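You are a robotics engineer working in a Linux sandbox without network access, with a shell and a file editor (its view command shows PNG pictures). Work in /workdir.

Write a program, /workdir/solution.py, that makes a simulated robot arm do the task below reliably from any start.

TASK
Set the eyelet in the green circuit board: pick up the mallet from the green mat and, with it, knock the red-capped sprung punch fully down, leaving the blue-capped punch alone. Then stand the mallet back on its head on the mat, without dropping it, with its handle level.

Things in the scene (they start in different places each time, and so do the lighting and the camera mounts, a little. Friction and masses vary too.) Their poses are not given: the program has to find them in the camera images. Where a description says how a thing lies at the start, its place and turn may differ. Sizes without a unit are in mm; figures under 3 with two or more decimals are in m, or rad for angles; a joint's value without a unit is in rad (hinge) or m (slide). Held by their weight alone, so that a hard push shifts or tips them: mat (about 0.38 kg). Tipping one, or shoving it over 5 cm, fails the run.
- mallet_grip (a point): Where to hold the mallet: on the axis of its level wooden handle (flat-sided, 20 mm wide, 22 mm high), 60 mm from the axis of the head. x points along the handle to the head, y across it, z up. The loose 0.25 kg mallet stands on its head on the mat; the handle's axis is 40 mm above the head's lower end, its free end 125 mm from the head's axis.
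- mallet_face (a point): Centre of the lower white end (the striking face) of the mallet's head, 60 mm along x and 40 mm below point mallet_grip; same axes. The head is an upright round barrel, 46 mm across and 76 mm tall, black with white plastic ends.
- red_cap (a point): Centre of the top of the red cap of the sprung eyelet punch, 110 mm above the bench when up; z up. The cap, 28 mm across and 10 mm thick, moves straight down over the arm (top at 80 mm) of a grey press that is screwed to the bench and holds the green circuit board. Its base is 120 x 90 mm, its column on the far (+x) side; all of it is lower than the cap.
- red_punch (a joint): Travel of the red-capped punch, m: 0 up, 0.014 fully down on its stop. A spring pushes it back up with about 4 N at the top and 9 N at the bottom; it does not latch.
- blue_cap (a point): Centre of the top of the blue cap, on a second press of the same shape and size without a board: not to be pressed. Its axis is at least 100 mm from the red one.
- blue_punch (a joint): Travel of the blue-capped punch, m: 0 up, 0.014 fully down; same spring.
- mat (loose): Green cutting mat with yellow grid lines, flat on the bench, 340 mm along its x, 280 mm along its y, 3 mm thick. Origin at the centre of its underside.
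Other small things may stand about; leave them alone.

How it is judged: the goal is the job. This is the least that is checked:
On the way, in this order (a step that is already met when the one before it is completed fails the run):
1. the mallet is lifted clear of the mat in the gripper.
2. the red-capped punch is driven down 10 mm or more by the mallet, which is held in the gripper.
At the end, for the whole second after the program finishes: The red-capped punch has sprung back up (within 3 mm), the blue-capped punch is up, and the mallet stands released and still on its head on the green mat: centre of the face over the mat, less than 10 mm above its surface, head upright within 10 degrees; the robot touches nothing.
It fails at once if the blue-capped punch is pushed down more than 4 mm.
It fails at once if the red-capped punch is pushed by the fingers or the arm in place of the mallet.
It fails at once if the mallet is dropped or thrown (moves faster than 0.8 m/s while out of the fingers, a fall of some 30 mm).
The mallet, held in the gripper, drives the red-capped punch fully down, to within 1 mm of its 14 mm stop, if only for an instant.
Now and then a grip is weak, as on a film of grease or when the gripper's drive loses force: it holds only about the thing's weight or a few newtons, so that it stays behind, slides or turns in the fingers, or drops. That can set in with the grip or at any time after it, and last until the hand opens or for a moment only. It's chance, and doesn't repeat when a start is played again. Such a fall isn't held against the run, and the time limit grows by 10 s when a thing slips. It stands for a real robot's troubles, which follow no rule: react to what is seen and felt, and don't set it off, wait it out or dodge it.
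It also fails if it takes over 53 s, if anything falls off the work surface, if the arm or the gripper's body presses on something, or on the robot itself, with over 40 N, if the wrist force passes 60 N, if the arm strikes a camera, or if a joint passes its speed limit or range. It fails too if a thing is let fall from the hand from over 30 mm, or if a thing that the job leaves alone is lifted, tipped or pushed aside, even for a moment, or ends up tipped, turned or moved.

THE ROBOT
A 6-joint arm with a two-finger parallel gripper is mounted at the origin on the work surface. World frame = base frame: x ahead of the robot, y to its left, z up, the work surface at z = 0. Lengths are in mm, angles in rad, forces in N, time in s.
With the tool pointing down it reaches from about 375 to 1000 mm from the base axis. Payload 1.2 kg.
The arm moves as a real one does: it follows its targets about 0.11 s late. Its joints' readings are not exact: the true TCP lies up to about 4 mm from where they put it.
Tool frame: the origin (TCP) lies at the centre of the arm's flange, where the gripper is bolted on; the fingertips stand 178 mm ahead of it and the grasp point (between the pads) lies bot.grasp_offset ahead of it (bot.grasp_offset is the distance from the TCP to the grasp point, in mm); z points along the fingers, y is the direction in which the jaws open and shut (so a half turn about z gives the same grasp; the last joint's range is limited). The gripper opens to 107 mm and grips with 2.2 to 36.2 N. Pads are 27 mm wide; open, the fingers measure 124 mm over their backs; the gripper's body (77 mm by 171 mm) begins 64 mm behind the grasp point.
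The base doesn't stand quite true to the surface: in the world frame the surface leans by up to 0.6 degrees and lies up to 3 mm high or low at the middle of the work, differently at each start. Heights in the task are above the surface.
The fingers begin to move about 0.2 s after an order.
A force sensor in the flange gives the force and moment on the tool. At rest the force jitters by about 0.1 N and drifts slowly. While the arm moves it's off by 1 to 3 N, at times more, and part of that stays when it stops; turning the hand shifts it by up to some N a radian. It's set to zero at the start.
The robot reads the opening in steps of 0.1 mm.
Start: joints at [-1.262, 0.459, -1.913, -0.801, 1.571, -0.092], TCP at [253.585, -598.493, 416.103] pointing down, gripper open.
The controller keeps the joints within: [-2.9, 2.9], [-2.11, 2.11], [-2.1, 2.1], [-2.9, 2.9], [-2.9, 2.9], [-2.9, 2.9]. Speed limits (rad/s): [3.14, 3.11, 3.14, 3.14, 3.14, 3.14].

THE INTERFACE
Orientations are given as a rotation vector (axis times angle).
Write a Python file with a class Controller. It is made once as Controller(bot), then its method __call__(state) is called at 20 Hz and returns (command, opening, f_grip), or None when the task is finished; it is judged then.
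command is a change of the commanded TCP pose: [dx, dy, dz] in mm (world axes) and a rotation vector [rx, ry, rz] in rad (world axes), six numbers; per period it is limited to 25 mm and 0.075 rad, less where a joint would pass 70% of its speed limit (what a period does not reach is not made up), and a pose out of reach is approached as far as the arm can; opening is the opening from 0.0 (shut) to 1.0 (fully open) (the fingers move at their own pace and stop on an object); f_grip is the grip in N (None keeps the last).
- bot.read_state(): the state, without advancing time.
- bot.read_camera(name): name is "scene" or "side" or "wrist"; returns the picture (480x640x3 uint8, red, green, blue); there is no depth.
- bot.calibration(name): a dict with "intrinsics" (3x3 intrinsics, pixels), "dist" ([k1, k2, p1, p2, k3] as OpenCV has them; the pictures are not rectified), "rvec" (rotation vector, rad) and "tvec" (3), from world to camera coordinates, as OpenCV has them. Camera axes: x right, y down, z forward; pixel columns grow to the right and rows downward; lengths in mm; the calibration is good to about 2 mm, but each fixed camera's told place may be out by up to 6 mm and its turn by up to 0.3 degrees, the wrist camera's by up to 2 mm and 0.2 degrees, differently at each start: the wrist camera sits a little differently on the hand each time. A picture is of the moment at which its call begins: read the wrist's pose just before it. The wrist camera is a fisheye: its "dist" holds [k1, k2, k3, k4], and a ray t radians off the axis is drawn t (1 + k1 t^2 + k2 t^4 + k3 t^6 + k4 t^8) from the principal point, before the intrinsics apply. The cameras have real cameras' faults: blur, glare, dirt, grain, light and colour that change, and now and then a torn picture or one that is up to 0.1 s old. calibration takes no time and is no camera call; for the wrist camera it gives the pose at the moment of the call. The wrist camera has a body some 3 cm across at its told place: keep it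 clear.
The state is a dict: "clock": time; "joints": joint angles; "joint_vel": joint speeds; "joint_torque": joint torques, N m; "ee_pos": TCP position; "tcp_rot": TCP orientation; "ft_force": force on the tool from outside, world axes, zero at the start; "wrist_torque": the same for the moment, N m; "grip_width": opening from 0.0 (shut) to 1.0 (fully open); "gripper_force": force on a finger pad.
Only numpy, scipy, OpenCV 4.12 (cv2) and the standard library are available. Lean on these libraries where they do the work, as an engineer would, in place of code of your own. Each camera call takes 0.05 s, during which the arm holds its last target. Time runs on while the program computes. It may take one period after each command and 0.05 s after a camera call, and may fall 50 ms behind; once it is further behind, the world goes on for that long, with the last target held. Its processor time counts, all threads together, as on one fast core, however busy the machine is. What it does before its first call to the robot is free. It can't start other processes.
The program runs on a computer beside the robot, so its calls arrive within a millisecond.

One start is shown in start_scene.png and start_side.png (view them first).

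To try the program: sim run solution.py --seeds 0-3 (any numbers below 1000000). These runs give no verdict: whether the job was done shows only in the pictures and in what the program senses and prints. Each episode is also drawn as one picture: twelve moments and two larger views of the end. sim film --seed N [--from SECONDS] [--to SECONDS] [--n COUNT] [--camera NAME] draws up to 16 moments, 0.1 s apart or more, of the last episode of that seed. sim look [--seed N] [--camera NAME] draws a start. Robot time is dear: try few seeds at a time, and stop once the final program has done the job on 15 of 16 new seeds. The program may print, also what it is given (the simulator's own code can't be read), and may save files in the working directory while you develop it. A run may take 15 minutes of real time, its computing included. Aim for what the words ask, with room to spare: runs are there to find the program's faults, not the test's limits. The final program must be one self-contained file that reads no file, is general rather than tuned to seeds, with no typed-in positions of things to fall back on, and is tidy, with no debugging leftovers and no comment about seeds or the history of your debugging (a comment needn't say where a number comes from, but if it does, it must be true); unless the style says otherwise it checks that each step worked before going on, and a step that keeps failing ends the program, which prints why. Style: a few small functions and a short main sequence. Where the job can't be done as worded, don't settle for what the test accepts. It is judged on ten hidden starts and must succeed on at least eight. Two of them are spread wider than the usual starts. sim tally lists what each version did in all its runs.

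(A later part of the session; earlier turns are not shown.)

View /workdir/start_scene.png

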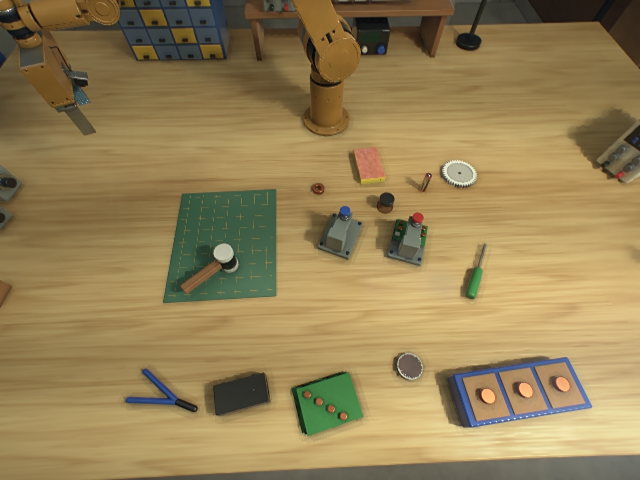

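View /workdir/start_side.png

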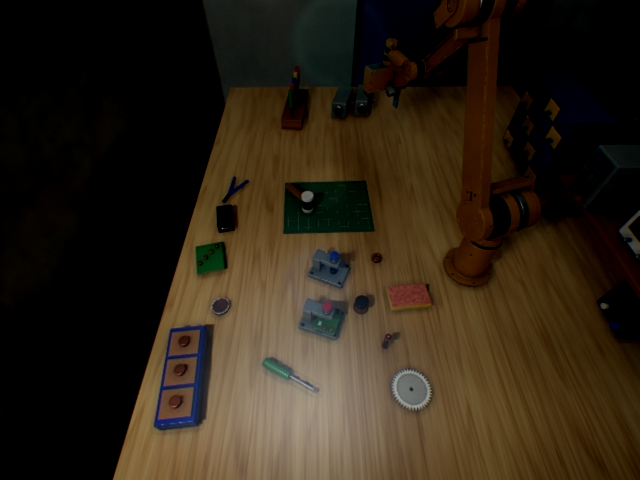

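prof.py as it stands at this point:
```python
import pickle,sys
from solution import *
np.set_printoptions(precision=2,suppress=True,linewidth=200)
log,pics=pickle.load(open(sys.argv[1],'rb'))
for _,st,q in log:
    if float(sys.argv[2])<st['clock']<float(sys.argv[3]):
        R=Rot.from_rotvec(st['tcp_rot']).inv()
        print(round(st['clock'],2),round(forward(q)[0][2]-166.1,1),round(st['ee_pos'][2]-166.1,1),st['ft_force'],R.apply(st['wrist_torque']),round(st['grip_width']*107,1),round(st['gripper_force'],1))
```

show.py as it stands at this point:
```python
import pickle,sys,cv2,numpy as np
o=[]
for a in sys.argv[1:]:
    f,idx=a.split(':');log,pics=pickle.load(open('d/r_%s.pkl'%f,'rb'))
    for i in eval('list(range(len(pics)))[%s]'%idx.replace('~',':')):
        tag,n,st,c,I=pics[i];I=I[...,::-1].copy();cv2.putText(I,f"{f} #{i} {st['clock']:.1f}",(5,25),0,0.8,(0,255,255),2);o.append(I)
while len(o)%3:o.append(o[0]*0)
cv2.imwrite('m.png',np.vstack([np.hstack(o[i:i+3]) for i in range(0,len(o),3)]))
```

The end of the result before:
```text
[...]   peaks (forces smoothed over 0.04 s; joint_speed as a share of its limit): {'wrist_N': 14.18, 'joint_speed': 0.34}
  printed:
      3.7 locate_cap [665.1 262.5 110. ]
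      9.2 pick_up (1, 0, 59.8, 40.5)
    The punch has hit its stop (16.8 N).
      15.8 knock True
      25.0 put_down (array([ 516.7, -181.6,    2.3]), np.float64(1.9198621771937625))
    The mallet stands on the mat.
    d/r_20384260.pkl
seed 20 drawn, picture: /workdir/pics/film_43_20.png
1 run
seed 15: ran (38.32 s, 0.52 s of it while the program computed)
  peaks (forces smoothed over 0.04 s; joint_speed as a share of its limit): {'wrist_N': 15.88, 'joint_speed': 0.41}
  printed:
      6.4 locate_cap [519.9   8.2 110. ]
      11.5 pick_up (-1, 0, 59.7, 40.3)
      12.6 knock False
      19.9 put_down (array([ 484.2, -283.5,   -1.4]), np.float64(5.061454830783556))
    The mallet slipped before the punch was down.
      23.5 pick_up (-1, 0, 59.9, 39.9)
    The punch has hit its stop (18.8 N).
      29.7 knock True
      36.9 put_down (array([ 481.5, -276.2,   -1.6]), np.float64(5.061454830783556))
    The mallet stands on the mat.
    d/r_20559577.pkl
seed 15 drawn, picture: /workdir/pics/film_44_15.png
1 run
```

```bash
cd /workdir; python3 prof.py d/r_20253261.pkl 27.5 36 | awk 'NR%3==0'; echo;  python3 prof.py d/r_20559577.pkl 11.4 13.5 | awk 'NR%2==0'; python3 show.py 20253261:-29~-17;cp m.png m2.png; python3 show.py 20559577:7~19
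```

View /workdir/m2.png

View /workdir/m.png

```text
27.64 75.0 90.8 [ 1.81 -1.74  1.87] [ 0.   -0.02 -0.02] 75.0 0.0
27.79 52.8 66.1 [ 1.41 -1.69  0.05] [ 0.02 -0.02 -0.04] 75.0 0.0
27.94 47.5 48.0 [ 1.89 -1.02 -0.8 ] [ 0.02 -0.   -0.03] 75.0 0.0
28.09 47.5 46.5 [ 1.45 -1.37  0.5 ] [ 0.03 -0.01 -0.03] 75.0 0.0
28.29 45.6 47.3 [ 1.02 -1.92  0.96] [ 0.    0.01 -0.04] 75.0 0.0
28.44 43.7 45.1 [ 0.86 -2.38  0.14] [ 0.01 -0.   -0.07] 75.0 0.0
28.59 43.7 43.7 [ 1.24 -1.26  0.9 ] [ 0.02  0.01 -0.04] 75.0 0.0
28.74 43.7 43.7 [ 1.48 -1.58  0.84] [ 0.01 -0.   -0.04] 75.0 0.0
28.89 43.7 43.5 [ 1.24 -1.69  0.59] [ 0.01 -0.   -0.04] 62.0 0.0
29.04 43.7 43.4 [ 1.52 -1.64  0.49] [ 0.02 -0.   -0.03] 31.5 0.0
29.19 43.7 43.4 [ 1.01 -1.8   0.99] [ 0.11 -0.02 -0.07] 19.9 36.0
29.39 44.2 43.4 [ 1.44 -1.9   0.42] [ 0.13  0.08 -0.07] 19.9 36.2
29.54 51.6 44.6 [ 1.89 -2.29 -2.48] [-0.   -0.   -0.05] 19.9 36.2
29.69 53.7 51.8 [ 1.81 -1.91 -1.99] [ 0.02 -0.14 -0.05] 19.9 36.2
29.84 53.7 53.4 [ 1.32 -1.41 -3.07] [ 0.03 -0.14 -0.06] 19.9 36.2
30.09 51.6 53.5 [ 1.9  -1.54 -2.71] [ 0.02 -0.15 -0.05] 19.9 36.2
30.24 44.2 49.2 [ 0.26 -2.03  4.88] [-0.05  0.11 -0.03] 19.9 36.2
30.39 43.7 44.9 [-0.1  -1.34  7.89] [-0.    0.17 -0.03] 19.9 36.2
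30.54 43.7 44.7 [-0.84 -1.48  7.99] [-0.    0.12 -0.04] 19.9 36.2
30.69 43.7 44.7 [-0.85 -1.53  7.94] [ 0.01  0.12 -0.04] 19.9 36.2
30.84 43.7 43.7 [ 1.92 -1.43 -0.18] [ 0.02  0.01 -0.02] 32.9 0.0
30.99 43.7 43.4 [ 1.83 -1.31  0.14] [ 0.01  0.   -0.02] 63.4 0.0
31.14 43.7 43.3 [ 2.11 -1.64  0.19] [ 0.01  0.   -0.05] 74.5 0.0
31.29 43.7 43.3 [ 2.08 -1.53  0.1 ] [ 0.    0.01 -0.05] 74.9 0.0
31.44 48.8 43.4 [ 1.9  -1.92 -0.14] [ 0.    0.01 -0.04] 75.0 0.0
31.59 88.7 57.4 [ 1.14 -1.55 -2.35] [ 0.01  0.02 -0.06] 75.0 0.0
31.74 128.6 103.5 [ 2.06 -0.36  0.95] [ 0.01  0.01 -0.02] 75.0 0.0
31.89 133.7 133.1 [ 1.08 -1.54  2.  ] [ 0.01 -0.02 -0.03] 75.0 0.0
32.04 133.7 133.5 [ 2.08 -2.09 -0.15] [-0.    0.02 -0.04] 75.0 0.0
32.29 117.9 131.6 [ 1.69 -1.35  1.77] [ 0.01 -0.02 -0.03] 75.0 0.0
32.44 101.8 108.5 [ 2.43 -1.52 -1.09] [ 0.01  0.   -0.04] 75.0 0.0
32.59 91.1 97.1 [ 1.83 -1.51  0.75] [ 0.02  0.03 -0.05] 75.0 0.0
32.74 65.8 83.3 [ 0.75 -2.16  0.95] [ 0.01  0.03 -0.06] 75.0 0.0
32.89 48.9 57.6 [ 2.21 -1.8   0.17] [ 0.03  0.01 -0.07] 75.0 0.0
33.04 47.1 46.0 [ 1.87 -1.45  0.09] [ 0.01 -0.   -0.02] 75.0 0.0
33.19 47.1 46.3 [ 2.16 -0.93  0.19] [ 0.    0.01 -0.01] 75.0 0.0
33.39 43.7 46.7 [ 1.51 -1.91  0.47] [ 0.02  0.   -0.04] 75.0 0.0
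33.54 43.7 44.2 [ 1.25 -2.22 -0.51] [ 0.03  0.03 -0.05] 75.0 0.0
33.69 43.7 43.6 [ 1.38 -1.79 -0.35] [ 0.02  0.02 -0.04] 75.0 0.0
33.84 43.7 43.5 [ 1.32 -1.78  0.18] [ 0.01  0.   -0.04] 75.0 0.0
33.99 43.7 43.4 [ 1.49 -1.48  0.14] [ 0.01  0.01 -0.05] 52.2 0.0
34.14 43.7 43.3 [ 0.42 -0.97  0.79] [ 0.03 -0.09 -0.04] 21.0 0.1
34.29 43.7 43.3 [ 0.62 -0.5   0.21] [ 0.12 -0.02 -0.03] 19.9 36.0
34.49 45.8 43.3 [ 0.73 -0.59  0.7 ] [ 0.17  0.03 -0.05] 19.9 36.2
34.64 53.2 46.9 [ 1.49 -1.32 -2.26] [ 0.02  0.02 -0.04] 19.9 36.2
34.79 53.7 53.0 [ 1.13 -1.39 -2.97] [ 0.02 -0.12 -0.05] 19.9 36.2
34.94 53.7 53.4 [ 1.73 -1.24 -3.36] [ 0.02 -0.11 -0.03] 19.9 36.2
35.19 48.7 53.1 [ 1.59 -1.7  -2.98] [ 0.03 -0.14 -0.03] 19.9 36.2
35.34 43.7 47.2 [-0.71 -2.09  7.67] [-0.12  0.12 -0.01] 19.9 36.2
35.49 43.7 44.7 [-0.15 -1.42  7.86] [-0.01  0.15 -0.03] 19.9 36.2
35.64 43.7 44.7 [-0.51 -1.32  8.23] [-0.01  0.12 -0.03] 19.9 36.2
35.79 43.7 44.7 [-0.36 -1.24  8.21] [ 0.02  0.12 -0.02] 19.9 36.2
35.94 43.7 43.5 [ 1.63 -1.95  0.2 ] [ 0.   -0.01 -0.05] 42.7 0.0

11.5 50.3 50.7 [ 0.06 -0.55 -2.2 ] [ 0.02 -0.13  0.02] 19.9 36.1
11.65 52.5 50.8 [-0.32 -0.32 -1.86] [ 0.03 -0.11  0.01] 19.9 36.1
11.75 65.1 53.1 [ 0.14 -0.27 -1.24] [-0.01  0.04 -0.02] 19.9 26.8
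11.85 93.3 65.6 [-1.51 -0.61 -3.34] [ 0.01 -0.14  0.04] 19.9 36.2
11.95 132.2 93.4 [-1.29 -0.17 -2.4 ] [ 0.03 -0.1  -0.  ] 19.9 36.2
12.05 171.3 132.1 [-0.99  0.26 -1.73] [ 0.02 -0.09 -0.  ] 19.9 36.2
12.15 200.0 171.5 [-0.36 -1.1  -0.99] [ 0.03 -0.08  0.  ] 19.9 36.2
12.25 212.8 200.8 [-0.57 -0.26 -0.71] [ 0.02 -0.13  0.01] 19.9 36.2
12.35 215.0 214.2 [-0.9   0.78  0.1 ] [ 0.02 -0.07  0.  ] 19.9 36.2
12.45 215.0 215.6 [-0.32  1.16 -1.48] [ 0.01 -0.09 -0.02] 19.9 36.2
12.55 215.0 214.7 [-0.32 -0.48 -1.76] [ 0.03 -0.12  0.02] 19.9 36.2
12.75 215.0 214.4 [-0.13 -0.58 -1.44] [ 0.02 -0.11  0.01] 19.9 36.2
12.85 215.0 214.5 [-0.   -0.82 -1.44] [ 0.04 -0.12  0.02] 19.9 36.2
12.95 215.0 214.5 [-0.16 -0.41 -1.3 ] [ 0.02 -0.11  0.03] 19.9 36.2
13.05 215.0 214.5 [-0.13 -0.45 -1.39] [ 0.03 -0.12  0.01] 19.9 36.2
13.25 215.1 215.1 [ 0.18 -1.11 -1.39] [ 0.06 -0.1   0.  ] 19.9 36.2
13.35 215.3 214.4 [ 0.2  -1.58 -1.43] [ 0.11 -0.03  0.01] 19.9 36.2
13.45 215.6 213.0 [ 0.81 -1.61 -2.53] [ 0.13 -0.04  0.  ] 19.9 36.2
```

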